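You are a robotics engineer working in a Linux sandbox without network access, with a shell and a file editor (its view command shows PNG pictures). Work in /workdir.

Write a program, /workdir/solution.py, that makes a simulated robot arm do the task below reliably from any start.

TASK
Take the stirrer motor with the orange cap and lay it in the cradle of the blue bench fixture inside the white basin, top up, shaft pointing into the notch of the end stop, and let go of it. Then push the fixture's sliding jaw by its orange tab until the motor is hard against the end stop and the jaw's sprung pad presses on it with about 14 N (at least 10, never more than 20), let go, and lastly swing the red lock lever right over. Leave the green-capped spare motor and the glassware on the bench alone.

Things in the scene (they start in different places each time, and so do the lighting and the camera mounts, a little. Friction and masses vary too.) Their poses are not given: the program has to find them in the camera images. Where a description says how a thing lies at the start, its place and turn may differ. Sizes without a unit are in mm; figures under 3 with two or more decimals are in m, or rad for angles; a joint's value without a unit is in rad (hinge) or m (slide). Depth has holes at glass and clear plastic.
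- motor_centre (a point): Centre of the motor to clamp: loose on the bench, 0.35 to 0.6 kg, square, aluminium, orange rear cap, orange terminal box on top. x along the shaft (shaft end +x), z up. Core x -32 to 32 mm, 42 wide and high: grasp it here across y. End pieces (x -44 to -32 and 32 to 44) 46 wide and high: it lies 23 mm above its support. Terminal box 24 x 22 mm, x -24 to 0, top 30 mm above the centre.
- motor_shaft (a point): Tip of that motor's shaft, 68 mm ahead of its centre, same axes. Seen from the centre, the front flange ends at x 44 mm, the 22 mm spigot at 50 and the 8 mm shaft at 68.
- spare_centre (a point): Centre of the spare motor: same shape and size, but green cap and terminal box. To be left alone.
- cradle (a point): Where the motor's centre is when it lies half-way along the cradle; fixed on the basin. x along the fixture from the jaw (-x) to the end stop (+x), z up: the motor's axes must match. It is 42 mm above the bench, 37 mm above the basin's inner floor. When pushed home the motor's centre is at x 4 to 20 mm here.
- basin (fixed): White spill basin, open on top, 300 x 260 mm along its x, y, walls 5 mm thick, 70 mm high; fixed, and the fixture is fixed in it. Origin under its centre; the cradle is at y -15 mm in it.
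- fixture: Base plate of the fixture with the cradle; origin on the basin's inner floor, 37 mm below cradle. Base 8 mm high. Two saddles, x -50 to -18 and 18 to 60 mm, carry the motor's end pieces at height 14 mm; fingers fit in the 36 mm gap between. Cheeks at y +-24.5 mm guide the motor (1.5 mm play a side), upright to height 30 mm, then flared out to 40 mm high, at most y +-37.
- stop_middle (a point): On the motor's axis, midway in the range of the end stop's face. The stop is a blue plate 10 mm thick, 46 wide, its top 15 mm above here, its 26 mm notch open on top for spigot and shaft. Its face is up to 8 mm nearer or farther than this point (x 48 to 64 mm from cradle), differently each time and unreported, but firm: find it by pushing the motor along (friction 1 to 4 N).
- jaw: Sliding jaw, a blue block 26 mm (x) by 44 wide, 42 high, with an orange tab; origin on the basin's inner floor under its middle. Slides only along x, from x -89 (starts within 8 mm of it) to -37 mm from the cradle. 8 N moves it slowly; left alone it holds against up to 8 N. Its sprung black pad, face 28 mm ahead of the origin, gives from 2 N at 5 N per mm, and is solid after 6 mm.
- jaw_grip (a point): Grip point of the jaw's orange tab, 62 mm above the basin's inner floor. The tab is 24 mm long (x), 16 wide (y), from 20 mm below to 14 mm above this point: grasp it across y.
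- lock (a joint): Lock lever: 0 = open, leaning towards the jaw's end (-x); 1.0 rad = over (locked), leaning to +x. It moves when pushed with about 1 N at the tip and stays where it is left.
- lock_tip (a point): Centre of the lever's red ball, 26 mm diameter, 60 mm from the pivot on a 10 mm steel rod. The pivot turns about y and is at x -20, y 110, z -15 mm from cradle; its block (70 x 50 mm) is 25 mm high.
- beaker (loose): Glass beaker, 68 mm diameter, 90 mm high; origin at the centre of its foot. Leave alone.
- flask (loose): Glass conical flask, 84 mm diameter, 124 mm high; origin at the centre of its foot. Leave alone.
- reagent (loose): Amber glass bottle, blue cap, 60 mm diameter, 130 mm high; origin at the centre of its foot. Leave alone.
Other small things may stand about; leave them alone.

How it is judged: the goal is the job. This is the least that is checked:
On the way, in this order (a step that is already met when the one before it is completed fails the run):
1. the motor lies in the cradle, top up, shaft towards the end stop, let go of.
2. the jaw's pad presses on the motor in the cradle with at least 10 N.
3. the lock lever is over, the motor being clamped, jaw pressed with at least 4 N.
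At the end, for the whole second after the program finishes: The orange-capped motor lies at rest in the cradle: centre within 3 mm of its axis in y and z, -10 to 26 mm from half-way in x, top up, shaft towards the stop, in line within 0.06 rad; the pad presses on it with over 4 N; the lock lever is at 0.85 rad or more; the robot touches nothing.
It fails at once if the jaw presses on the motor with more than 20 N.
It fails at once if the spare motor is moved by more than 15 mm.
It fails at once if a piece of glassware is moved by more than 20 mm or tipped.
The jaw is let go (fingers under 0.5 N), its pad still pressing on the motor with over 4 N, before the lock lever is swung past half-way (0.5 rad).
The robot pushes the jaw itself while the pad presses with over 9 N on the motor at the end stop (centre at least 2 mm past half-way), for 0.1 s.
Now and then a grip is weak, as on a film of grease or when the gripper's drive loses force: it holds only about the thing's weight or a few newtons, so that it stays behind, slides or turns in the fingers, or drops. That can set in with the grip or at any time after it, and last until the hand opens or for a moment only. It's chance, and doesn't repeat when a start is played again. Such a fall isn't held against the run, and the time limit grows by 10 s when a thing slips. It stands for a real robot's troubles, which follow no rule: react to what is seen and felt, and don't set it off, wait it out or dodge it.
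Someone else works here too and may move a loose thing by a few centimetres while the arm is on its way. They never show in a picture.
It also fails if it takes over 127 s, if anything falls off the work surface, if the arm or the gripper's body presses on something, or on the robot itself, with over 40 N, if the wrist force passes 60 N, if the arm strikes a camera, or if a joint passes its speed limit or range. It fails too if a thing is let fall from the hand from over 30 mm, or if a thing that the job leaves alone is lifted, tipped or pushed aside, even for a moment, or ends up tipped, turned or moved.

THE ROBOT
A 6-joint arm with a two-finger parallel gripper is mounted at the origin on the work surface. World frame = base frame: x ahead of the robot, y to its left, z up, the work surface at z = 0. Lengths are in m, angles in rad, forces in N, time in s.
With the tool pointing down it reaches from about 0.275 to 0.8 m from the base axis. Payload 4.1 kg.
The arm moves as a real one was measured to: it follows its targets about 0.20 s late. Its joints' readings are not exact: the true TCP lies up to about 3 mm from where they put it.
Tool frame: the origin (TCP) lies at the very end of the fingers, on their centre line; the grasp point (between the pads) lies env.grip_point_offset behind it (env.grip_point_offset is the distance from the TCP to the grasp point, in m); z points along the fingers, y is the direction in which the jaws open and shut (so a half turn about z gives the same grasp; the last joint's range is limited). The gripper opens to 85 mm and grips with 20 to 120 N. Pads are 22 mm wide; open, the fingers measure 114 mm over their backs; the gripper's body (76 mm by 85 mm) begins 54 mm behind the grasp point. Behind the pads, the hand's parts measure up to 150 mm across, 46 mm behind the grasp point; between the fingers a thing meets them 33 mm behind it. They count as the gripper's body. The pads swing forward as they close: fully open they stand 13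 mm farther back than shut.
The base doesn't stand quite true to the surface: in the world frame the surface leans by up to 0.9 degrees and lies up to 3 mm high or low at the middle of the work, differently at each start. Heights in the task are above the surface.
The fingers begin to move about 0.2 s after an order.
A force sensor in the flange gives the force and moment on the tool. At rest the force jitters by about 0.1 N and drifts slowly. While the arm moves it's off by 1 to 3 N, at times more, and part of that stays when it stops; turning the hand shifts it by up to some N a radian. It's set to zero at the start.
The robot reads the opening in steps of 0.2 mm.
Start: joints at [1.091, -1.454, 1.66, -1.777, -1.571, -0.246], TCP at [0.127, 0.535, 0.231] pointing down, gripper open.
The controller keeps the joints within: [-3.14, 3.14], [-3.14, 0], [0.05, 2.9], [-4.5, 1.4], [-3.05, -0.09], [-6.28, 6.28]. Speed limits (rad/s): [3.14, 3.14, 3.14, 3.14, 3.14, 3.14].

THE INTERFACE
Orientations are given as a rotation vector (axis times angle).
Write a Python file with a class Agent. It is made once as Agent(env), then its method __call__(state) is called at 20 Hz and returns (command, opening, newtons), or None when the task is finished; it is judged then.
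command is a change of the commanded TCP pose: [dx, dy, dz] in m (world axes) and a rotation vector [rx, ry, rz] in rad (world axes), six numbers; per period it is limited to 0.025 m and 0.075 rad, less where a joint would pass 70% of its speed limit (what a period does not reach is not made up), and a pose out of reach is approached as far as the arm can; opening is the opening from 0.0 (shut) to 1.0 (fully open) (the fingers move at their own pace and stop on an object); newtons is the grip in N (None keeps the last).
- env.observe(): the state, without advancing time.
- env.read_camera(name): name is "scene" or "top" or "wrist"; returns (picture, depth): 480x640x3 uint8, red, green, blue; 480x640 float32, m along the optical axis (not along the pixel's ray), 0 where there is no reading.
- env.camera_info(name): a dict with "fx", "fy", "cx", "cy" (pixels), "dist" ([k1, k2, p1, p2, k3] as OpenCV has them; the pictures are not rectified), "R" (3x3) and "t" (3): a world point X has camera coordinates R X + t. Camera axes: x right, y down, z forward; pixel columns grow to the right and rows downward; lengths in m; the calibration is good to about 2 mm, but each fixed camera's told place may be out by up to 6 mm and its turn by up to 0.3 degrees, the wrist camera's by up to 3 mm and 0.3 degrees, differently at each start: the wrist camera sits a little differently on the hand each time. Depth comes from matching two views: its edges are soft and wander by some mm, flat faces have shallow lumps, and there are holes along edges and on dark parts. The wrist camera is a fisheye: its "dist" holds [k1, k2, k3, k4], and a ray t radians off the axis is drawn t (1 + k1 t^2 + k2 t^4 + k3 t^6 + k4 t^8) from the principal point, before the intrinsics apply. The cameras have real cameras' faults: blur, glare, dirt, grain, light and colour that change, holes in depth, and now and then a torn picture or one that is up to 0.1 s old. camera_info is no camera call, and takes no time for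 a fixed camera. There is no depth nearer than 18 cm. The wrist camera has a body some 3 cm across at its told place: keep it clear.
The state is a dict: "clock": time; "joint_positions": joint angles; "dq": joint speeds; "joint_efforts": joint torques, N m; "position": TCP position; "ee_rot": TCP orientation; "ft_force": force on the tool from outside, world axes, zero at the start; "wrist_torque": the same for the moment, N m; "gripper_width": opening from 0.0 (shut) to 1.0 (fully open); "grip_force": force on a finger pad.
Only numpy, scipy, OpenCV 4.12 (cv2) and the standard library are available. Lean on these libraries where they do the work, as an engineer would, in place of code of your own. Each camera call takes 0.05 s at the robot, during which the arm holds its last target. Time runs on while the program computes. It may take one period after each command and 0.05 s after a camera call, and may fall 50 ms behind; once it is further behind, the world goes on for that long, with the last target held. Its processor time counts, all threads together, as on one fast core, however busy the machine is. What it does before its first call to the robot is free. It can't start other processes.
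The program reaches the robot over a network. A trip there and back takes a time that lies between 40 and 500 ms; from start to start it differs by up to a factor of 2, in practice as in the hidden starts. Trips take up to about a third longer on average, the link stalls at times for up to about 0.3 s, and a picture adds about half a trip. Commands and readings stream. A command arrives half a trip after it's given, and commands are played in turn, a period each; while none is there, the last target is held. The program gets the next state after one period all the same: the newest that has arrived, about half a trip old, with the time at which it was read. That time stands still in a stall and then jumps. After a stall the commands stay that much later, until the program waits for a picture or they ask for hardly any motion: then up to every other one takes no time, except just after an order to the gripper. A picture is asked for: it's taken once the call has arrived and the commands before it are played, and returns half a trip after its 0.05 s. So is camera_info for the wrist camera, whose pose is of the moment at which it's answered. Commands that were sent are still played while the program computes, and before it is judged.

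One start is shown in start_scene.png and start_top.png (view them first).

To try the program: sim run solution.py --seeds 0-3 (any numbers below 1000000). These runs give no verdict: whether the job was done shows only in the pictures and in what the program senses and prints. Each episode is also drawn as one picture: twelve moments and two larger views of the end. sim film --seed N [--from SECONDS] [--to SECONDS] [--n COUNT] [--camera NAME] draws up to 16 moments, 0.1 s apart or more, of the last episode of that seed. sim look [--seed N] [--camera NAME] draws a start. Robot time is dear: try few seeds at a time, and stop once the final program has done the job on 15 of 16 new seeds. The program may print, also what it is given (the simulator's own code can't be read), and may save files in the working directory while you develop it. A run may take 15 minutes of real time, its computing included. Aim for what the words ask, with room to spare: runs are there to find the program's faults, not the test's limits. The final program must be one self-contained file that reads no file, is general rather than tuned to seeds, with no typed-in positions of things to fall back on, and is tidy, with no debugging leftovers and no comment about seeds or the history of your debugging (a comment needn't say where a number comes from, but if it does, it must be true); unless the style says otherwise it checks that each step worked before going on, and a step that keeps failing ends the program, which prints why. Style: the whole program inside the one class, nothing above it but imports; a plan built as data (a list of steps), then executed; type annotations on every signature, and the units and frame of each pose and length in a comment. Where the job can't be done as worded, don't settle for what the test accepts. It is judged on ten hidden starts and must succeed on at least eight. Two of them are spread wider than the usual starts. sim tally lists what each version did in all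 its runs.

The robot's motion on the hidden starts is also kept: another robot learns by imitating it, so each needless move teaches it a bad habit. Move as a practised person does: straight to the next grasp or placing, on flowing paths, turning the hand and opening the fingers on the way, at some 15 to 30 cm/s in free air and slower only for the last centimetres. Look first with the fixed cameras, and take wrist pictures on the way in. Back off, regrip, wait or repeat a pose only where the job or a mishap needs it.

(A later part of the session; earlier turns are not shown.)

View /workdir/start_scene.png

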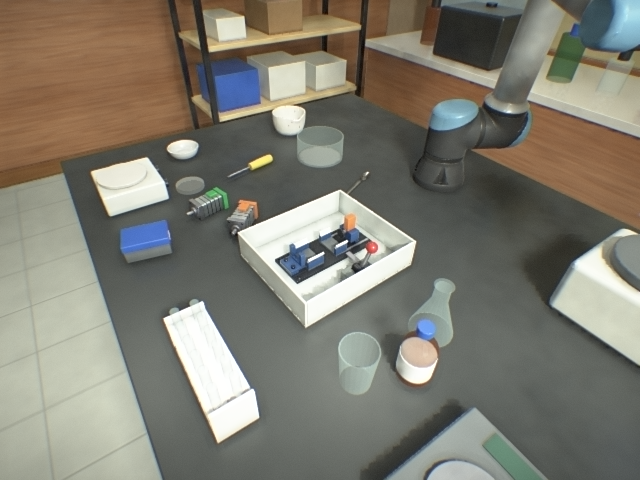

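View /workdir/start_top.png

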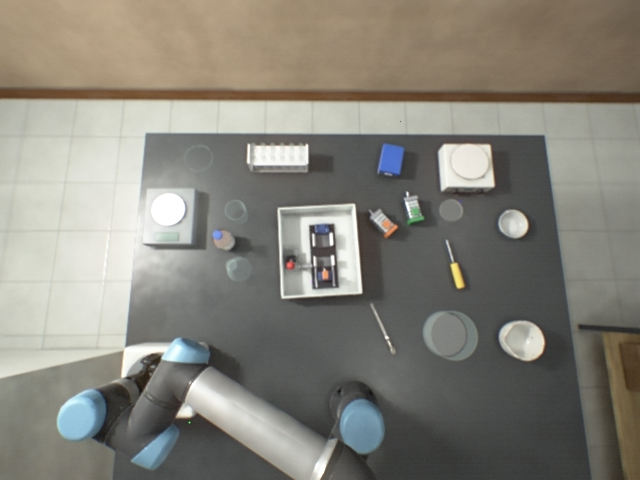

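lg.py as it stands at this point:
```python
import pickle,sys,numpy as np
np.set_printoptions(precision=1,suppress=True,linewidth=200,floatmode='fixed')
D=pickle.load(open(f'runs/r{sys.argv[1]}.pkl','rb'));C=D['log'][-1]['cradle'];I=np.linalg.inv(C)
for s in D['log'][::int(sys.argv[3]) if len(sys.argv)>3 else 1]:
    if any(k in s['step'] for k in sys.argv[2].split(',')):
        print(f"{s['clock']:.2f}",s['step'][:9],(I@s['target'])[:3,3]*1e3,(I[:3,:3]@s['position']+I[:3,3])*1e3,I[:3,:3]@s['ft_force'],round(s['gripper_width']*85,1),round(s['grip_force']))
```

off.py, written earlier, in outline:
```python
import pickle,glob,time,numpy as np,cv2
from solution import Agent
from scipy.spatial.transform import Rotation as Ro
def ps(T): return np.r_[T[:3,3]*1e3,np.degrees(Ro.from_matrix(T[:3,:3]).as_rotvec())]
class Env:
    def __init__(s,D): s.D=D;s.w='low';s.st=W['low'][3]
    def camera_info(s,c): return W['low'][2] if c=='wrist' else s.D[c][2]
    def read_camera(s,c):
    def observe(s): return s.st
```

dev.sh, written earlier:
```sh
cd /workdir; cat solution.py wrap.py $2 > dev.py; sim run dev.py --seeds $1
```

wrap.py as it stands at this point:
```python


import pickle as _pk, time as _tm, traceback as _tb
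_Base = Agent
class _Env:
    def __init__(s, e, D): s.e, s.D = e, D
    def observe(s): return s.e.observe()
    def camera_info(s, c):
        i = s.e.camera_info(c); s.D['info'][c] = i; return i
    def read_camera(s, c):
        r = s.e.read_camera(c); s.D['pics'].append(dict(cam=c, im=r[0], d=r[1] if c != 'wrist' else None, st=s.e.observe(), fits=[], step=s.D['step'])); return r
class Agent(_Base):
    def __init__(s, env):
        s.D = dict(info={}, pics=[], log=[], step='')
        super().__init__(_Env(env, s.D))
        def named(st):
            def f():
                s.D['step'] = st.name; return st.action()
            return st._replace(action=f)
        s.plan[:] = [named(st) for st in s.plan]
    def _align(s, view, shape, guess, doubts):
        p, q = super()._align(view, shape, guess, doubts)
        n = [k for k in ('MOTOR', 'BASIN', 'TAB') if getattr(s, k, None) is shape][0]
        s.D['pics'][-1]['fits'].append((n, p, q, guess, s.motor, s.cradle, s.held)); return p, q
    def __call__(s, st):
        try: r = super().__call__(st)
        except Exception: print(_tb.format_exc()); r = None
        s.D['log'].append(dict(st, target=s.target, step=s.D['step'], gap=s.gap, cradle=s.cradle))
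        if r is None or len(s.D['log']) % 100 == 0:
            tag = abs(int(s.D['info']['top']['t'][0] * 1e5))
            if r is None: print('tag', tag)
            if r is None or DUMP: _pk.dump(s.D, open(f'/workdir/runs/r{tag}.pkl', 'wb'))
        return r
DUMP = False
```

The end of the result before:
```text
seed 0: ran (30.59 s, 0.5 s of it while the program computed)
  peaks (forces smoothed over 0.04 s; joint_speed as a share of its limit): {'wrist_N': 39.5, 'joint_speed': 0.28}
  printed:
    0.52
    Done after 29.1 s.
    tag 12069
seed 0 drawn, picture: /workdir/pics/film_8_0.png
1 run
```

```bash
cd /workdir; python3 lg.py 12069 lay,tab,push,swing 2
```

View /workdir/pics/film_8_0.png

```text
9.29 lay motor [-2.1 -2.1 64.1] [ 26.8 -78.4  63.8] [10.9 -9.2 -5.0] 40.9 63
9.39 lay motor [-2.1 -2.1 64.1] [ 17.4 -53.2  63.8] [ 9.1 -9.3 -3.7] 40.9 63
9.45 lay motor [-2.1 -2.1 64.1] [ 12.4 -39.7  63.8] [10.2 -8.7 -3.6] 40.9 63
9.57 lay motor [-2.1 -2.1 64.1] [  4.4 -19.1  63.8] [10.0 -8.8 -4.0] 40.9 63
9.68 lay motor [-2.1 -2.1 64.1] [ 0.2 -8.3 63.8] [10.3 -9.6 -4.2] 40.9 63
10.32 lay motor [-1.9 -1.7 60.4] [-2.3 -2.2 63.7] [ 10.3 -10.5  -4.0] 40.9 63
10.42 lay motor [-1.2 -0.6 49.5] [-2.3 -2.1 63.7] [ 10.2 -10.5  -3.8] 40.9 63
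10.53 lay motor [-0.5  0.5 37.5] [-2.3 -2.1 63.7] [ 10.3 -10.4  -4.0] 40.9 63
10.62 lay motor [-0.1  1.3 26.3] [-2.3 -2.1 63.7] [ 10.2 -10.4  -3.6] 40.9 63
10.73 lay motor [-0.0  1.4 20.7] [-2.1 -1.9 61.8] [ 10.2 -10.4  -3.2] 40.9 63
10.83 lay motor [-0.0  1.4 16.0] [-1.7 -1.3 55.4] [ 10.0 -10.1  -3.7] 40.9 63
10.90 lay motor [-0.0  1.4 11.2] [-1.5 -0.8 50.4] [10.5 -9.9 -3.9] 40.9 63
11.02 lay motor [-0.0  1.4  6.5] [-0.9  0.1 40.8] [ 10.4 -10.1  -3.5] 40.9 63
11.12 lay motor [-0.0  1.4  1.7] [-0.6  0.8 31.7] [  9.6 -10.4  -4.5] 40.9 63
11.23 lay motor [-0.0  1.4 -3.0] [-0.4  1.1 23.5] [ 9.9 -9.3 -4.1] 40.9 63
11.32 lay motor [-0.0  1.4 -7.5] [-0.3  1.3 18.3] [  9.6 -10.1  -4.2] 40.9 63
11.43 lay motor [-0.0  1.4 -9.0] [-0.3  1.3 12.7] [10.3 -9.6 -4.4] 40.9 63
11.53 lay motor [-0.0  1.4 -9.0] [-0.3  1.3  8.3] [10.0 -9.8 -4.0] 40.9 63
11.62 lay motor [-0.0  1.4 -9.0] [-0.3  1.3  3.9] [  9.8 -10.5  -3.6] 40.9 63
11.72 lay motor [-0.0  1.4 -9.0] [-0.3  1.3 -1.3] [ 10.5 -10.5  -3.4] 40.9 63
11.82 lay motor [-0.0  1.4 -9.0] [-0.3  1.3 -5.3] [ 10.1 -10.2  -3.8] 40.9 63
11.92 lay motor [-0.0  1.4 -9.3] [-0.3  1.3 -7.5] [ 10.8 -10.1  -3.9] 40.9 63
12.02 lay motor [ -0.0   1.4 -10.1] [-0.3  1.3 -8.7] [ 10.4 -10.4  -4.2] 40.9 63
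12.05 lay motor [ -0.0   1.4 -10.6] [-0.3  1.3 -8.8] [ 10.1 -10.4  -4.1] 40.9 63
12.17 lay motor [ -0.0   1.4 -11.0] [-0.3  1.3 -9.2] [ 10.2 -10.4  -3.9] 40.9 63
12.33 lay motor [ -0.0   1.4 -11.1] [-0.3  1.3 -9.3] [ 10.3 -10.1  -3.5] 40.9 63
12.41 lay motor [ -0.0   1.4 -11.4] [-0.3  1.3 -9.6] [  9.8 -10.3  -3.8] 40.9 63
12.52 lay motor [ -0.0   1.4 -11.8] [ -0.2   1.3 -10.0] [  9.0 -11.1   1.0] 40.9 63
12.62 lay motor [ -0.0   1.4 -10.1] [  0.1   1.3 -10.2] [  7.8 -12.2   5.9] 40.9 64
12.71 lay motor [ -0.0   1.4 -10.1] [  0.2   1.3 -10.2] [  6.2 -13.2  10.7] 40.9 65
12.83 lay motor [ -0.0   1.4 -10.1] [  0.4   1.3 -10.3] [  5.0 -14.0  15.1] 40.9 65
12.93 lay motor [ -0.0   1.4 -10.1] [  0.5   1.3 -10.3] [  3.6 -14.7  18.8] 40.9 66
13.03 lay motor [ -0.0   1.4 -10.1] [  0.5   1.3 -10.2] [  9.9 -12.4   6.4] 40.9 65
13.10 lay motor [ -0.0   1.4 -10.1] [  0.4   1.3 -10.2] [ 12.0 -11.5   1.5] 40.9 64
13.20 grasp tab [-0.0  1.4 -9.4] [  0.0   1.4 -10.3] [10.2 -9.5  0.6] 49.2 0
13.33 grasp tab [-0.0  1.4 -2.3] [ -0.0   1.4 -10.1] [10.1 -9.7  0.1] 57.0 0
13.43 grasp tab [-0.8  1.4  8.1] [ -0.0   1.4 -10.1] [10.1 -9.8  0.3] 57.0 0
13.53 grasp tab [-8.5  1.4 15.0] [ -0.0   1.4 -10.1] [10.2 -9.9  0.4] 57.0 0
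13.58 grasp tab [-19.9   1.4  15.3] [ -0.0   1.4 -10.1] [10.1 -9.6  0.3] 57.0 0
13.72 grasp tab [-31.2   1.4  14.9] [-0.1  1.4 -8.8] [ 9.8 -9.8 -0.7] 57.0 0
13.83 grasp tab [-42.5   1.4  14.5] [-0.2  1.4 -3.4] [  9.7 -10.2  -0.8] 57.0 0
13.88 grasp tab [-53.8   1.4  14.1] [-0.5  1.4 -0.2] [ 9.9 -9.3 -0.6] 57.0 0
14.03 grasp tab [-65.2   1.4  13.7] [-6.7  1.4 10.2] [10.5 -9.9 -0.0] 57.0 0
14.12 grasp tab [-76.5   1.4  13.3] [-15.4   1.5  13.3] [10.7 -9.4  0.1] 57.0 0
14.18 grasp tab [-84.2   1.4  13.0] [-21.4   1.5  14.1] [10.6 -9.7  0.4] 57.0 0
14.31 grasp tab [-85.0   1.4  13.0] [-34.9   1.5  14.5] [10.4 -9.4  0.3] 57.0 0
14.42 grasp tab [-85.0   1.4  13.0] [-47.0   1.5  14.3] [10.8 -9.6  0.0] 57.0 0
14.53 grasp tab [-85.0   1.4  13.0] [-59.2   1.5  14.0] [10.6 -9.5  0.4] 57.0 0
14.62 grasp tab [-85.0   1.4  13.0] [-70.2   1.5  13.6] [ 10.2 -10.1  -0.3] 57.0 0
14.71 grasp tab [-85.0   1.4  13.0] [-77.2   1.5  13.3] [ 9.8 -9.8  0.0] 57.0 0
15.29 push jaw [-84.4   1.4  13.0] [-84.7   0.7  13.2] [  7.9 -19.8   7.4] 14.9 61
15.38 push jaw [-83.8   1.4  13.0] [-84.7   0.7  13.2] [  8.0 -20.0   7.2] 14.9 61
15.49 push jaw [-83.2   1.4  13.0] [-84.7   0.7  13.2] [  8.2 -19.9   7.1] 14.9 61
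15.57 push jaw [-82.6   1.4  13.0] [-84.7   0.7  13.2] [  8.2 -20.0   7.5] 14.9 61
15.68 push jaw [-82.0   1.4  13.0] [-84.7   0.6  13.2] [  6.8 -20.4   8.9] 14.9 61
15.78 push jaw [-81.4   1.4  13.0] [-84.5   0.6  13.2] [  2.1 -21.7  12.8] 14.9 61
15.88 push jaw [-80.8   1.4  13.0] [-84.1   0.6  13.2] [  1.7 -21.9  12.6] 14.9 61
16.00 push jaw [-80.2   1.4  13.0] [-83.5   0.6  13.2] [  1.6 -21.8  12.9] 14.9 61
16.09 push jaw [-79.6   1.4  13.0] [-82.9   0.6  13.2] [  1.4 -21.8  12.9] 14.9 61
16.18 push jaw [-79.0   1.4  13.0] [-82.4   0.6  13.2] [  1.3 -22.0  12.8] 14.9 61
16.25 push jaw [-78.5   1.4  13.0] [-82.0   0.6  13.2] [  1.4 -22.1  12.9] 14.9 62
16.39 push jaw [-77.9   1.4  13.0] [-81.2   0.6  13.2] [  1.0 -22.3  13.0] 14.9 62
16.50 push jaw [-77.3   1.4  13.0] [-80.5   0.6  13.2] [  1.4 -22.0  12.7] 14.9 62
16.57 push jaw [-76.7   1.4  13.0] [-80.1   0.6  13.2] [  1.4 -21.8  12.8] 14.9 62
16.70 push jaw [-76.1   1.4  13.0] [-79.3   0.6  13.2] [  1.1 -22.0  12.7] 14.9 62
16.80 push jaw [-75.5   1.4  13.0] [-78.8   0.6  13.2] [  1.3 -22.1  12.8] 14.9 62
16.86 push jaw [-74.9   1.4  13.0] [-78.5   0.6  13.2] [  1.4 -22.1  12.8] 14.9 62
16.93 push jaw [-74.6   1.4  13.0] [-78.1   0.6  13.2] [  1.6 -22.3  12.7] 14.9 62
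17.07 push jaw [-74.0   1.4  13.0] [-77.3   0.6  13.2] [  1.2 -22.1  13.0] 14.9 62
17.18 push jaw [-73.4   1.4  13.0] [-76.7   0.6  13.2] [  1.2 -22.3  13.0] 14.9 62
17.28 push jaw [-72.8   1.4  13.0] [-76.0   0.6  13.2] [  1.3 -22.3  12.9] 14.9 62
17.39 push jaw [-72.2   1.4  13.0] [-75.4   0.6  13.2] [  0.5 -23.0  13.8] 14.9 62
17.50 push jaw [-71.6   1.4  13.0] [-74.8   0.6  13.2] [  0.0 -23.3  13.6] 14.9 62
17.58 push jaw [-71.0   1.4  13.0] [-74.3   0.6  13.2] [ -0.1 -23.1  13.4] 14.9 62
17.65 push jaw [-70.6   1.4  13.0] [-74.0   0.6  13.2] [ -0.1 -23.2  13.1] 14.9 62
17.73 push jaw [-70.2   1.4  13.0] [-73.5   0.6  13.2] [ -0.3 -22.8  13.3] 14.9 62
17.90 push jaw [-69.6   1.4  13.0] [-72.5   0.6  13.2] [ -0.1 -22.5  13.6] 14.9 62
17.98 push jaw [-69.0   1.4  13.0] [-72.1   0.6  13.2] [ -0.2 -22.6  14.0] 14.9 62
18.05 push jaw [-68.4   1.4  13.0] [-71.7   0.6  13.2] [  0.2 -22.7  14.1] 14.9 62
18.18 push jaw [-67.8   1.4  13.0] [-70.9   0.6  13.2] [  0.2 -22.8  13.6] 14.9 62
18.27 push jaw [-67.2   1.4  13.0] [-70.4   0.6  13.2] [  0.0 -22.9  13.7] 14.9 62
18.38 push jaw [-66.6   1.4  13.0] [-69.9   0.6  13.2] [  0.0 -22.9  14.1] 14.9 62
18.50 push jaw [-66.2   1.4  13.0] [-69.2   0.6  13.2] [  0.1 -23.3  14.2] 14.9 62
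18.57 push jaw [-65.6   1.4  13.0] [-68.8   0.6  13.2] [ -1.6 -23.3  15.9] 14.9 62
18.64 push jaw [-65.5   1.4  13.0] [-68.5   0.6  13.2] [ -3.3 -23.7  16.9] 14.9 62
18.78 push jaw [-65.3   1.4  13.0] [-67.9   0.6  13.2] [ -6.0 -24.0  18.9] 14.9 62
18.90 push jaw [-65.0   1.4  13.0] [-67.4   0.6  13.2] [ -8.2 -24.9  20.6] 14.9 63
18.96 push jaw [-64.9   1.4  13.0] [-67.1   0.6  13.2] [ -9.4 -25.3  21.8] 14.9 63
19.09 push jaw [-64.9   1.4  13.0] [-66.6   0.6  13.2] [-11.4 -26.0  23.2] 14.9 63
19.19 push jaw [-64.9   1.4  13.0] [-66.4   0.6  13.2] [-12.6 -25.8  24.0] 14.9 63
19.30 push jaw [-64.9   1.4  13.0] [-66.2   0.6  13.2] [-13.5 -26.1  24.6] 14.9 63
19.37 push jaw [-64.9   1.4  13.0] [-66.1   0.6  13.2] [-14.0 -26.3  24.8] 14.9 63
19.50 push jaw [-64.9   1.4  13.0] [-66.0   0.6  13.2] [-14.6 -26.3  25.5] 14.9 63
19.57 push jaw [-64.9   1.4  13.0] [-65.9   0.6  13.2] [-14.6 -26.2  25.6] 14.9 63
19.70 push jaw [-64.9   1.4  13.0] [-65.9   0.6  13.2] [-14.7 -26.3  25.5] 14.9 63
19.80 push jaw [-64.9   1.4  13.0] [-65.9   0.6  13.2] [-14.8 -26.0  25.9] 14.9 63
19.89 push jaw [-64.9   1.4  13.0] [-65.9   0.6  13.2] [-14.8 -26.2  26.0] 14.9 63
19.98 push jaw [-64.9   1.4  13.0] [-65.9   0.6  13.2] [-14.8 -26.5  25.8] 14.9 63
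20.05 push jaw [-64.9   1.4  13.0] [-65.9   0.6  13.2] [-15.0 -26.4  25.7] 14.9 63
20.16 push jaw [-64.9   1.4  13.0] [-65.9   0.6  13.2] [-14.7 -26.1  25.8] 14.9 63
20.71 push jaw [-64.9   1.4  13.0] [-65.9   0.6  13.2] [-14.8 -26.1  25.7] 14.9 63
20.85 push jaw [-64.9   1.4  13.0] [-65.9   0.6  13.2] [-14.9 -26.4  26.0] 14.9 63
20.95 push jaw [-64.9   1.4  13.0] [-65.9   0.6  13.2] [-14.8 -26.1  25.9] 14.9 63
21.05 push jaw [-64.9   1.4  13.0] [-65.9   0.6  13.2] [-14.8 -26.3  25.9] 14.9 63
21.15 push jaw [-64.9   1.4  13.0] [-65.9   0.6  13.2] [-14.8 -26.1  25.7] 14.9 63
21.25 swing lev [-64.9   1.4  16.6] [-64.9   1.4  13.2] [10.0 -9.7  0.3] 26.8 0
21.35 swing lev [-64.9   1.4  27.3] [-64.9   1.4  13.0] [ 9.7 -9.8  0.2] 36.0 0
21.46 swing lev [-64.9   1.4  38.7] [-64.9   1.4  13.0] [ 9.7 -9.4  0.1] 36.0 0
21.56 swing lev [-65.1   2.7  49.1] [-64.9   1.4  13.0] [ 9.8 -9.6  0.4] 36.0 0
21.66 swing lev [-66.5  10.3  51.2] [-64.9   1.4  13.3] [ 9.7 -9.4 -0.4] 36.0 0
21.73 swing lev [-69.5  27.2  47.8] [-65.0   1.4  15.3] [10.0 -9.3 -0.9] 36.0 0
21.86 swing lev [-73.7  50.3  43.1] [-64.9   1.4  23.9] [ 10.5 -10.2  -0.4] 36.0 0
21.91 swing lev [-78.1  74.5  38.2] [-64.8   1.4  28.6] [10.2 -9.8  0.1] 36.0 0
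22.00 swing lev [-81.8  95.2  33.9] [-64.8   2.0  37.7] [ 9.9 -9.8  0.3] 36.0 0
22.11 swing lev [-83.5 107.4  31.5] [-65.3   5.5  45.7] [ 10.5 -11.0   0.3] 36.0 0
22.15 swing lev [-79.3 111.2  30.7] [-65.8   8.6  47.2] [ 10.2 -10.8   0.1] 36.0 0
22.35 swing lev [-72.0 111.4  30.7] [-71.1  39.3  44.8] [ 9.9 -9.8  0.1] 17.8 0
22.44 swing lev [-64.7 111.4  30.7] [-74.5  58.8  41.3] [ 9.8 -8.9 -0.1] 6.2 0
22.52 swing lev [-57.5 111.4  30.7] [-77.0  71.2  38.8] [ 9.8 -8.0  0.2] 6.1 0
22.65 swing lev [-50.2 111.4  30.7] [-80.1  87.0  35.6] [  9.7 -10.4   0.3] 6.1 0
22.75 swing lev [-42.9 111.4  30.7] [-81.6  98.4  33.4] [ 9.6 -9.2  0.2] 6.1 0
22.84 swing lev [-35.6 111.4  30.7] [-80.3 105.3  31.9] [ 9.8 -9.3  0.0] 6.1 0
22.94 swing lev [-28.3 111.4  30.7] [-75.8 109.0  31.2] [ 9.4 -9.4  0.3] 6.1 0
23.06 swing lev [-21.6 111.4  30.7] [-68.6 110.7  30.8] [  4.6 -11.5   4.4] 6.1 2
23.14 swing lev [-19.2 111.4  30.7] [-63.1 111.1  30.9] [  5.5 -10.8   4.0] 6.1 2
23.22 swing lev [-19.2 111.4  30.7] [-57.7 111.4  30.8] [  6.5 -10.3   3.2] 6.1 1
23.32 swing lev [-19.2 111.4  30.7] [-50.5 111.5  30.8] [  7.7 -10.0   2.0] 6.1 1
23.44 swing lev [-19.2 111.4  30.7] [-41.4 111.5  30.8] [ 7.8 -9.6  1.6] 6.1 1
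23.54 swing lev [-19.2 111.4  30.7] [-34.1 111.5  30.7] [ 8.7 -9.6  1.3] 6.1 1
23.63 swing lev [-19.2 111.4  30.7] [-27.8 111.5  30.8] [ 8.9 -9.9  1.1] 6.1 1
23.76 swing lev [-19.2 111.4  30.7] [-22.3 111.4  30.6] [ 9.0 -9.5  0.2] 6.1 0
23.85 swing lev [-18.8 111.4  30.7] [-20.6 111.4  30.6] [ 8.9 -9.4 -0.6] 6.1 1
23.95 swing lev [-18.1 111.4  30.7] [-19.9 111.4  30.5] [ 8.9 -9.4 -1.0] 6.1 1
24.04 swing lev [-17.8 111.4  30.7] [-19.6 111.4  30.5] [ 8.5 -9.4 -1.3] 6.1 1
24.06 swing lev [-17.8 111.4  30.7] [-19.6 111.4  30.5] [ 8.6 -9.6 -1.4] 6.1 1
24.06 swing lev [-17.8 111.4  30.7] [-19.6 111.4  30.5] [ 8.6 -9.6 -1.4] 6.1 1
24.33 swing lev [-17.3 111.4  30.7] [-19.1 111.4  30.5] [ 8.8 -9.9 -1.2] 6.1 1
24.42 swing lev [-17.1 111.4  30.7] [-18.9 111.4  30.5] [ 8.7 -9.7 -1.2] 6.1 1
24.50 swing lev [-16.9 111.4  30.7] [-18.7 111.4  30.5] [ 8.5 -9.9 -1.3] 6.1 1
24.61 swing lev [-16.7 111.4  30.7] [-18.5 111.4  30.5] [ 8.7 -9.4 -1.0] 6.1 1
24.75 swing lev [-16.3 111.4  30.7] [-18.1 111.4  30.5] [ 8.0 -9.7 -1.2] 6.1 1
24.85 swing lev [-16.0 111.4  30.7] [-17.8 111.4  30.5] [ 8.2 -9.7 -1.2] 6.1 1
24.93 swing lev [-15.7 111.4  30.7] [-17.5 111.4  30.5] [ 8.1 -9.6 -1.2] 6.1 1
25.05 swing lev [-15.4 111.4  30.7] [-17.2 111.4  30.5] [ 8.5 -9.8 -1.4] 6.1 1
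25.13 swing lev [-15.2 111.4  30.7] [-17.0 111.4  30.4] [ 8.4 -9.7 -1.4] 6.1 1
25.23 swing lev [-14.8 111.4  30.7] [-16.6 111.4  30.4] [  8.5 -10.0  -1.4] 6.1 1
25.34 swing lev [-14.5 111.4  30.7] [-16.3 111.4  30.4] [ 8.1 -9.6 -1.5] 6.1 1
25.44 swing lev [-14.2 111.4  30.7] [-16.0 111.4  30.4] [ 8.3 -9.7 -1.4] 6.1 1
25.54 swing lev [-13.9 111.4  30.7] [-15.7 111.4  30.4] [ 8.3 -9.8 -1.2] 6.1 1
25.65 swing lev [-13.6 111.4  30.7] [-15.4 111.4  30.4] [ 8.4 -9.8 -1.2] 6.1 1
25.76 swing lev [-13.3 111.4  30.7] [-15.1 111.4  30.4] [ 8.3 -9.7 -1.0] 6.1 1
25.78 swing lev [-13.2 111.4  30.7] [-15.0 111.4  30.4] [ 8.4 -9.6 -1.0] 6.1 1
25.78 swing lev [-13.2 111.4  30.7] [-15.0 111.4  30.4] [ 8.4 -9.6 -1.0] 6.1 1
26.02 swing lev [-12.5 111.4  30.7] [-14.3 111.4  30.4] [ 8.3 -9.8 -1.0] 6.1 1
26.16 swing lev [-12.2 111.4  30.7] [-14.0 111.4  30.4] [  8.4 -10.1  -1.4] 6.1 1
26.26 swing lev [-12.0 111.4  30.7] [-13.8 111.4  30.4] [ 8.3 -9.9 -1.1] 6.1 1
26.36 swing lev [-11.8 111.4  30.7] [-13.6 111.4  30.4] [  8.3 -10.1  -1.3] 6.1 1
26.42 swing lev [-11.7 111.4  30.7] [-13.5 111.4  30.4] [  8.2 -10.1  -1.3] 6.1 1
26.49 swing lev [-11.4 111.4  30.7] [-13.2 111.4  30.4] [  8.2 -10.0  -1.2] 6.1 1
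26.63 swing lev [-10.9 111.4  30.7] [-12.7 111.4  30.4] [  8.1 -10.0  -1.7] 6.1 1
26.72 swing lev [-10.6 111.4  30.7] [-12.4 111.4  30.4] [  8.2 -10.1  -1.5] 6.1 1
26.85 swing lev [-10.3 111.4  30.7] [-12.1 111.4  30.4] [  7.8 -10.2  -1.5] 6.1 1
26.92 swing lev [-10.2 111.4  30.7] [-12.0 111.4  30.4] [  8.1 -10.2  -1.7] 6.1 1
26.92 swing lev [-10.2 111.4  30.7] [-12.0 111.4  30.4] [  8.1 -10.2  -1.7] 6.1 1
27.12 swing lev [ -9.8 111.4  30.7] [-11.6 111.4  30.3] [  4.9 -10.5  -0.9] 6.1 2
27.25 swing lev [ -9.7 111.4  30.7] [-11.5 111.4  30.3] [  3.7 -10.8  -0.3] 6.1 3
27.32 swing lev [ -9.6 111.4  30.7] [-11.4 111.4  30.3] [  3.3 -10.5   0.2] 6.1 3
27.46 swing lev [ -9.5 111.4  30.7] [-11.3 111.4  30.2] [  1.3 -11.1   0.7] 6.1 4
27.52 swing lev [-11.7 111.4  31.3] [-11.3 111.4  30.2] [  0.6 -11.1   1.2] 6.1 5
27.63 swing lev [-15.9 111.4  38.1] [-11.1 111.4  30.2] [ -1.7 -11.3   2.2] 6.1 6
27.71 swing lev [-22.1 111.4  47.9] [-11.1 111.5  30.2] [ -3.0 -11.8   3.0] 6.1 6
27.81 swing lev [-28.3 111.4  57.8] [-11.0 111.5  30.1] [ -3.6 -12.0   3.3] 6.1 7
27.96 swing lev [-34.4 111.4  67.7] [-11.7 111.4  30.5] [  5.9 -10.0  -3.8] 6.1 2
28.06 swing lev [-40.6 111.4  77.6] [-13.2 111.4  33.6] [11.0 -9.8 -0.4] 6.1 0
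28.15 swing lev [-44.8 111.4  84.3] [-16.8 111.4  39.4] [11.0 -9.5 -1.7] 6.1 0
28.24 swing lev [-45.2 111.4  85.0] [-20.9 111.5  46.3] [10.1 -9.8 -1.0] 6.1 0
28.32 swing lev [-45.2 111.4  85.0] [-24.4 111.4  51.7] [10.2 -9.4 -0.5] 6.1 0
28.38 swing lev [-45.2 111.4  85.0] [-27.4 111.4  56.5] [10.9 -9.4 -0.3] 6.1 0
28.42 swing lev [-45.2 111.4  85.0] [-29.7 111.5  60.2] [ 9.6 -9.9  0.0] 6.1 0
28.42 swing lev [-45.2 111.4  85.0] [-29.7 111.5  60.2] [ 9.6 -9.9  0.0] 6.1 0
```

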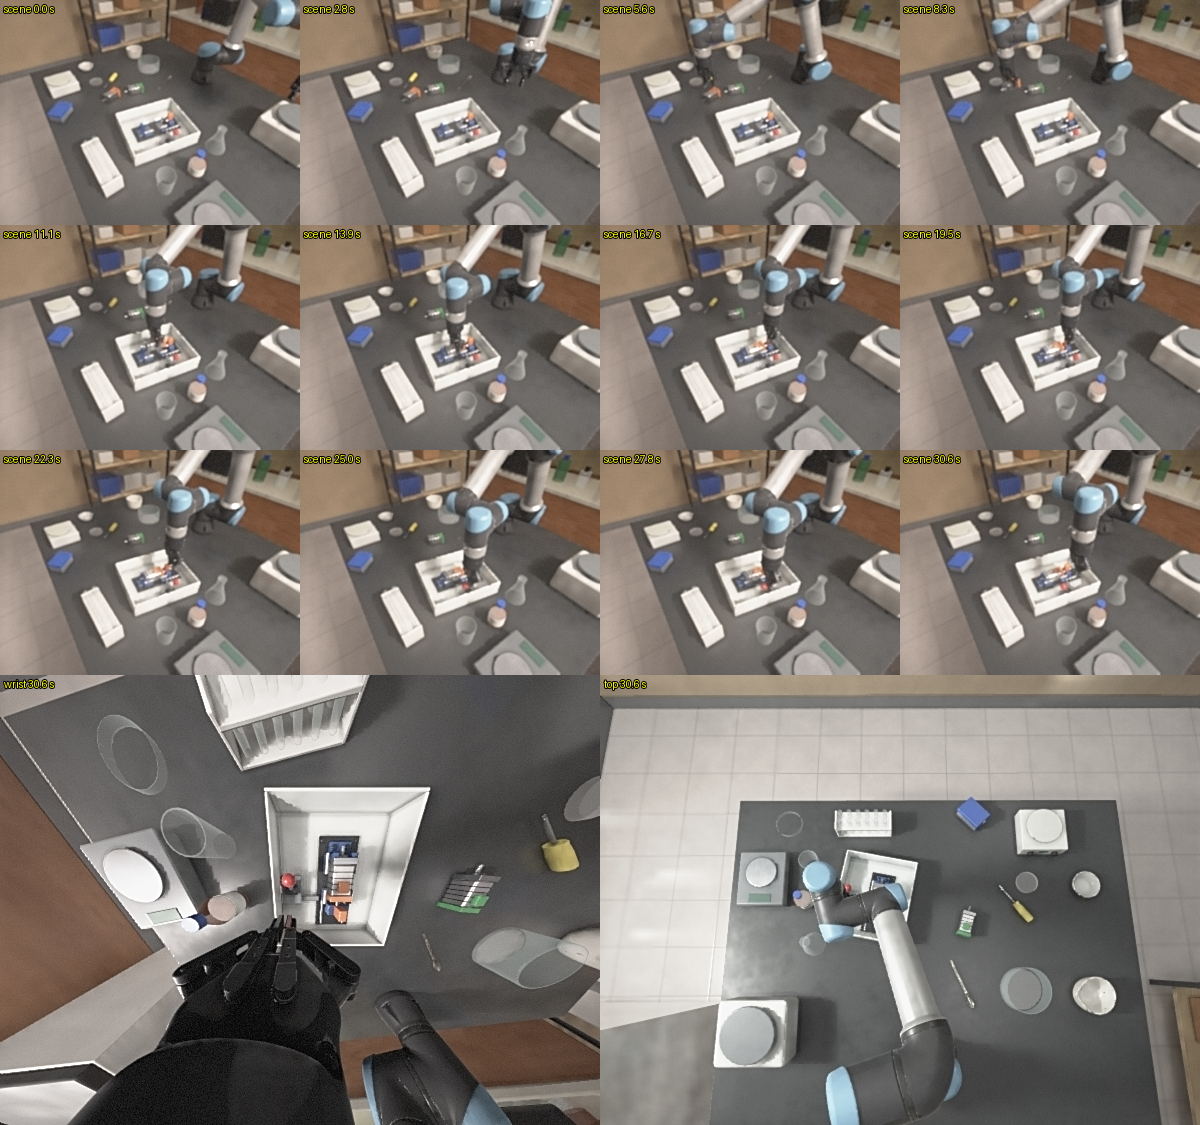

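```bash
cd /workdir; cat > x1.py <<'E'
def _g(s):
    I=np.linalg.inv(s.cradle);print('motor in cradle',(I@s.motor)[:3,3], np.degrees(np.arctan2((I@s.motor)[1,0],(I@s.motor)[0,0])))
    s.gap=0.03
    for clear in (0.004,0.010,0.016):
        y=-0.115-clear-0.015-0.0145
        yield from s._move([s.Leg(s._at_height(s.target,0.09),.1),s.Leg(s._in_cradle(-0.0,y,0.045),.15),s.Leg(s._in_cradle(-0.0,y,0.020),.1)])
        for k in range(14): yield s._order(s.target)
        z=s._force();o=s.target
        for k in range(90):
            if np.linalg.norm(s._force(2)-z)>3:break
            yield s._order(s._shifted(o,-k*.0005*s.cradle[:3,2]))
        print(clear,'wall top above tip',0.028-(I@s._hand())[2,3],s._force(1)-z,k)
    yield from s._move([s.Leg(s._at_height(s.target,0.09),.1)])
    s.plan.clear()
Agent._grasp_motor=_g
E
bash dev.sh 3 x1.py
cat > pv.py <<'E'
import pickle,sys,numpy as np,cv2
from off import *
out=[]
for tag in sys.argv[1].split(','):
  D=pickle.load(open(f'runs/r{tag}.pkl','rb'));a=Agent(None);a.state=D['log'][0];a.lens=D['info']['wrist'];a.mount=np.linalg.inv(a._hand())@a._camera_pose(a.lens)
  for p in D['pics']:
    if p['cam']!='wrist' or (len(sys.argv)>2 and not any(k in p['step'] for k in sys.argv[2].split(','))):continue
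    a.state=p['st'];v=a._view(p['im'],None,a.lens,a._hand()@a.mount);it={}
    for n,T,q,g,m,c,h in p['fits']:
        a.motor=m
        if n not in it or q>it[n][1]+.04: it[n]=(T,q)
    o=draw(a,v,p['im'],[(getattr(a,n),T) for n,(T,q) in it.items()])[250:1150,450:1350]
    o=cv2.resize(o,(650,650),interpolation=cv2.INTER_AREA)
    cv2.putText(o,f"{tag} {p['step']} {p['st']['clock']:.1f} "+' '.join(f'{n[0]}{q:.2f}' for n,(T,q) in it.items()),(5,22),0,.7,(0,255,0),2);out.append(o)
while len(out)%3: out.append(out[0]*0)
cv2.imwrite('m.png',np.vstack([np.hstack(out[k:k+3]) for k in range(0,len(out),3)]))
E
python3 pv.py 12069,13141
```

View /workdir/m.png

```text
seed 3: stopped at 13.01 s: the force at the wrist passed 60 N (13.01 s, 0.42 s of it while the program computed)
  peaks (forces smoothed over 0.04 s; joint_speed as a share of its limit): {'wrist_N': 60.27, 'joint_speed': 0.22}; upsets: ['motor was moved 25 mm at 4.4 s']
  printed:
    motor in cradle [ 0.06005062 -0.15156473 -0.02174034] 6.530440487761204
    0.004 wall top above tip 0.044131466265436625 [-2.98432356  1.50703775  8.43469275] 88
seed 3 drawn, picture: /workdir/pics/film_9_3.png
1 run
Traceback (most recent call last):
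  File "/workdir/pv.py", line 5, in <module>
    D=pickle.load(open(f'runs/r{tag}.pkl','rb'));a=Agent(None);a.state=D['log'][0];a.lens=D['info']['wrist'];a.mount=np.linalg.inv(a._hand())@a._camera_pose(a.lens)
                  ~~~~^^^^^^^^^^^^^^^^^^^^^^^^^
FileNotFoundError: [Errno 2] No such file or directory: 'runs/r13141.pkl'
```

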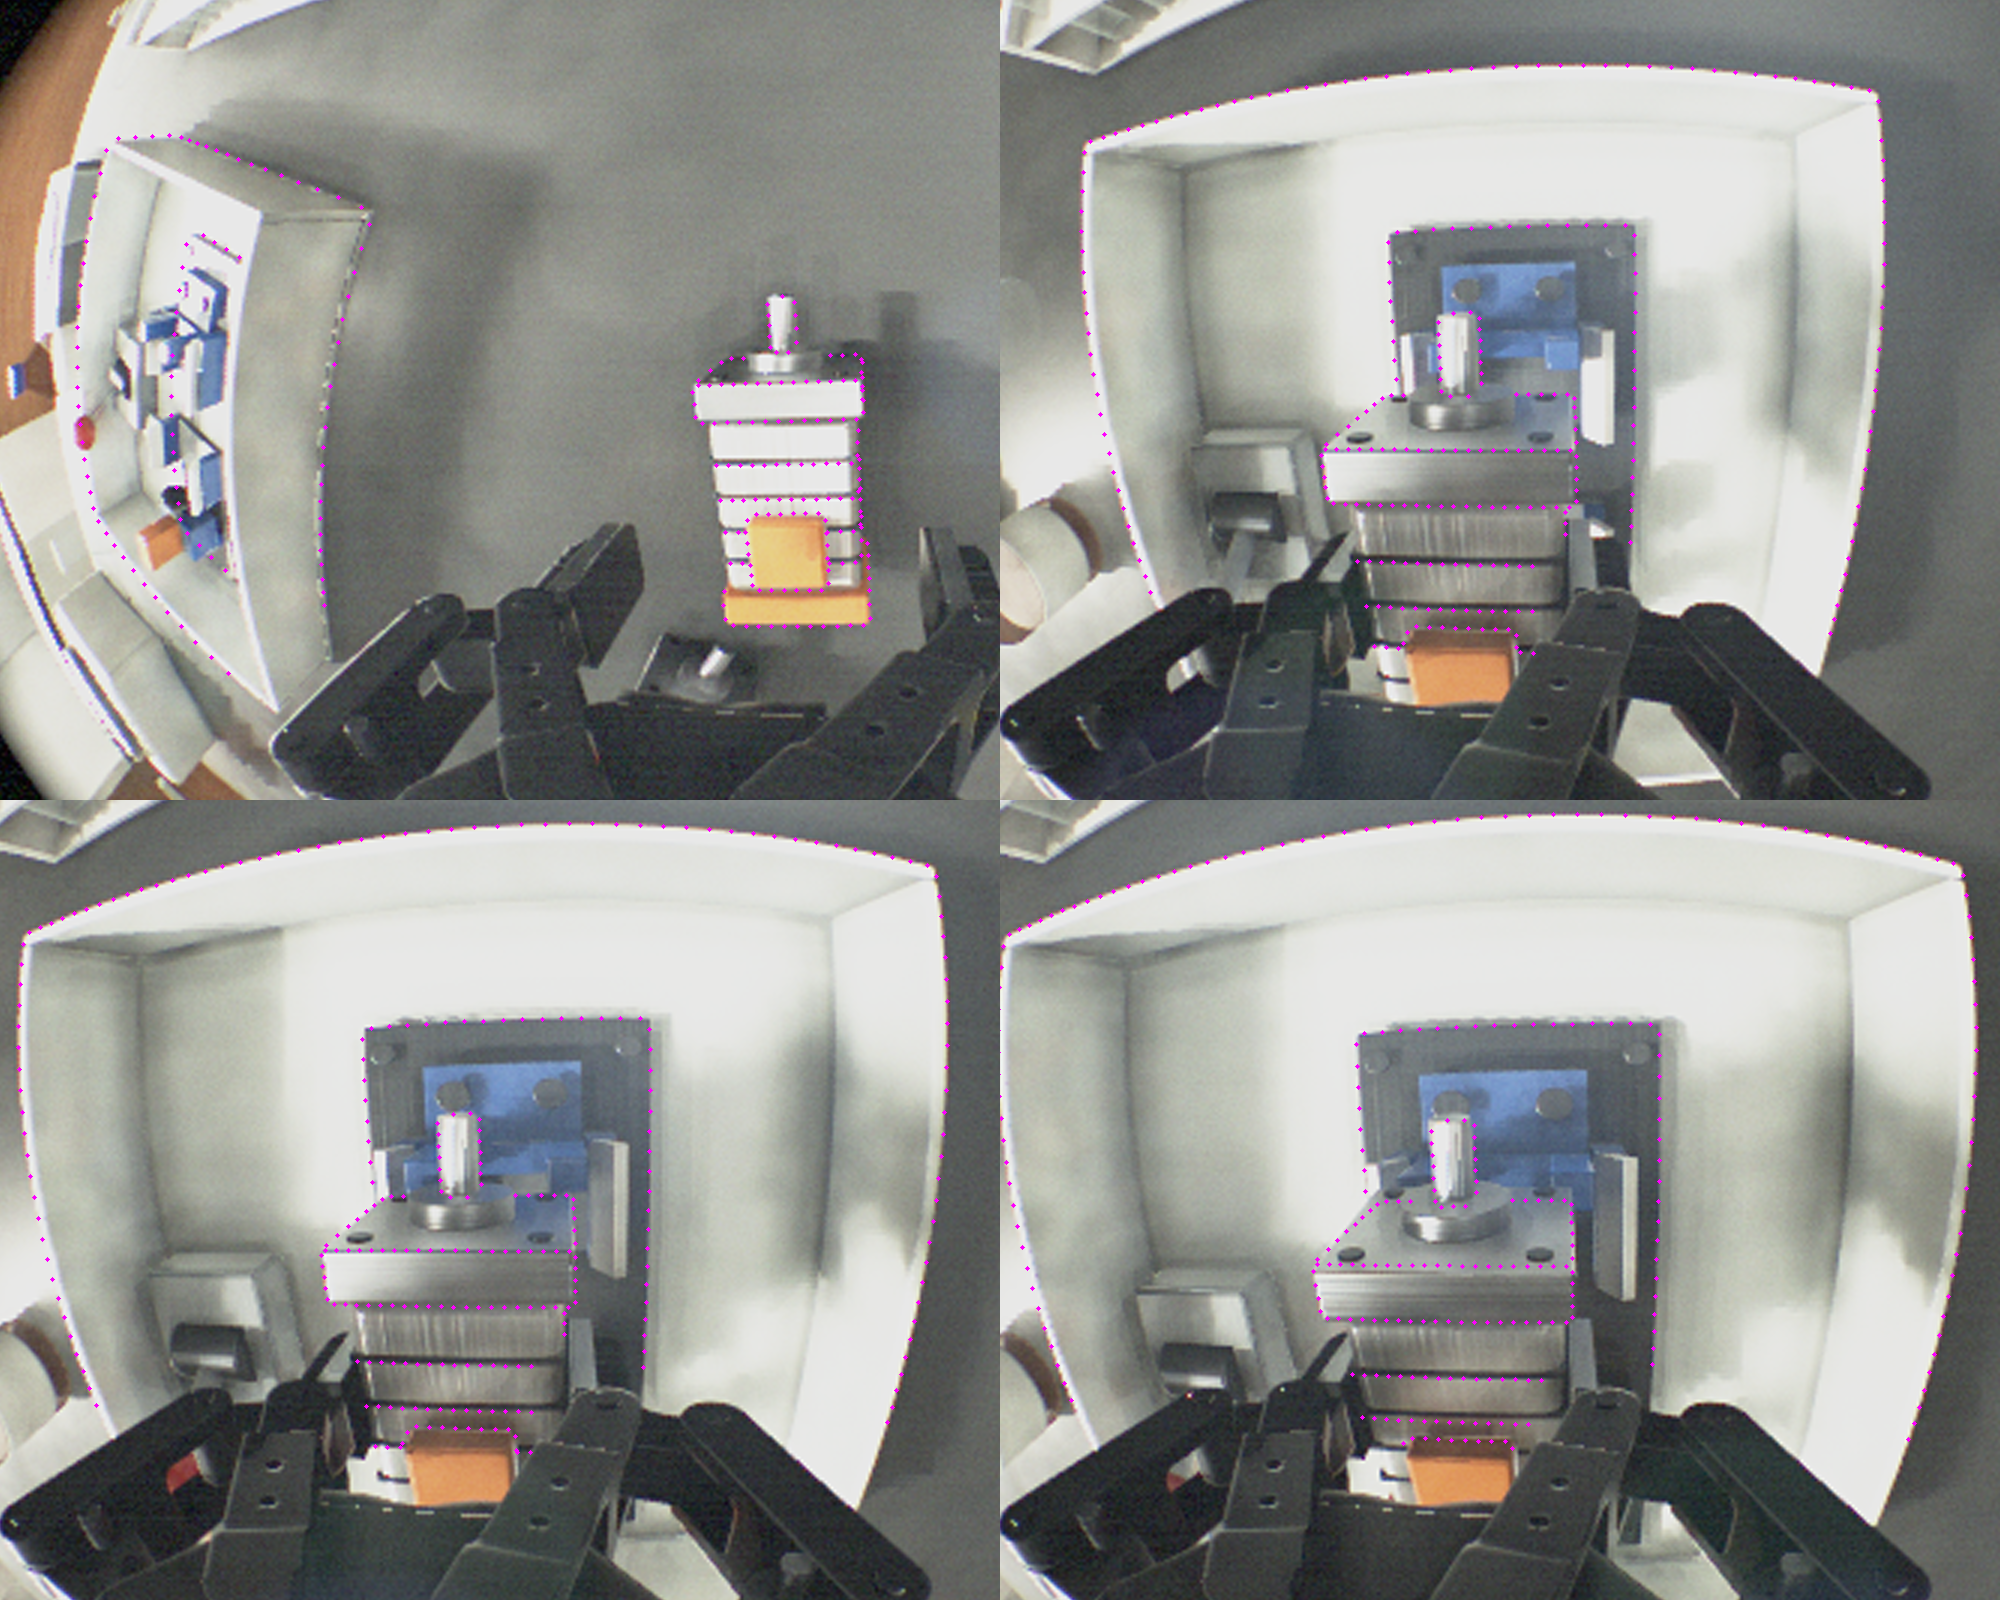

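```bash
cd /workdir; python3 pv.py 12069
```

View /workdir/m.png

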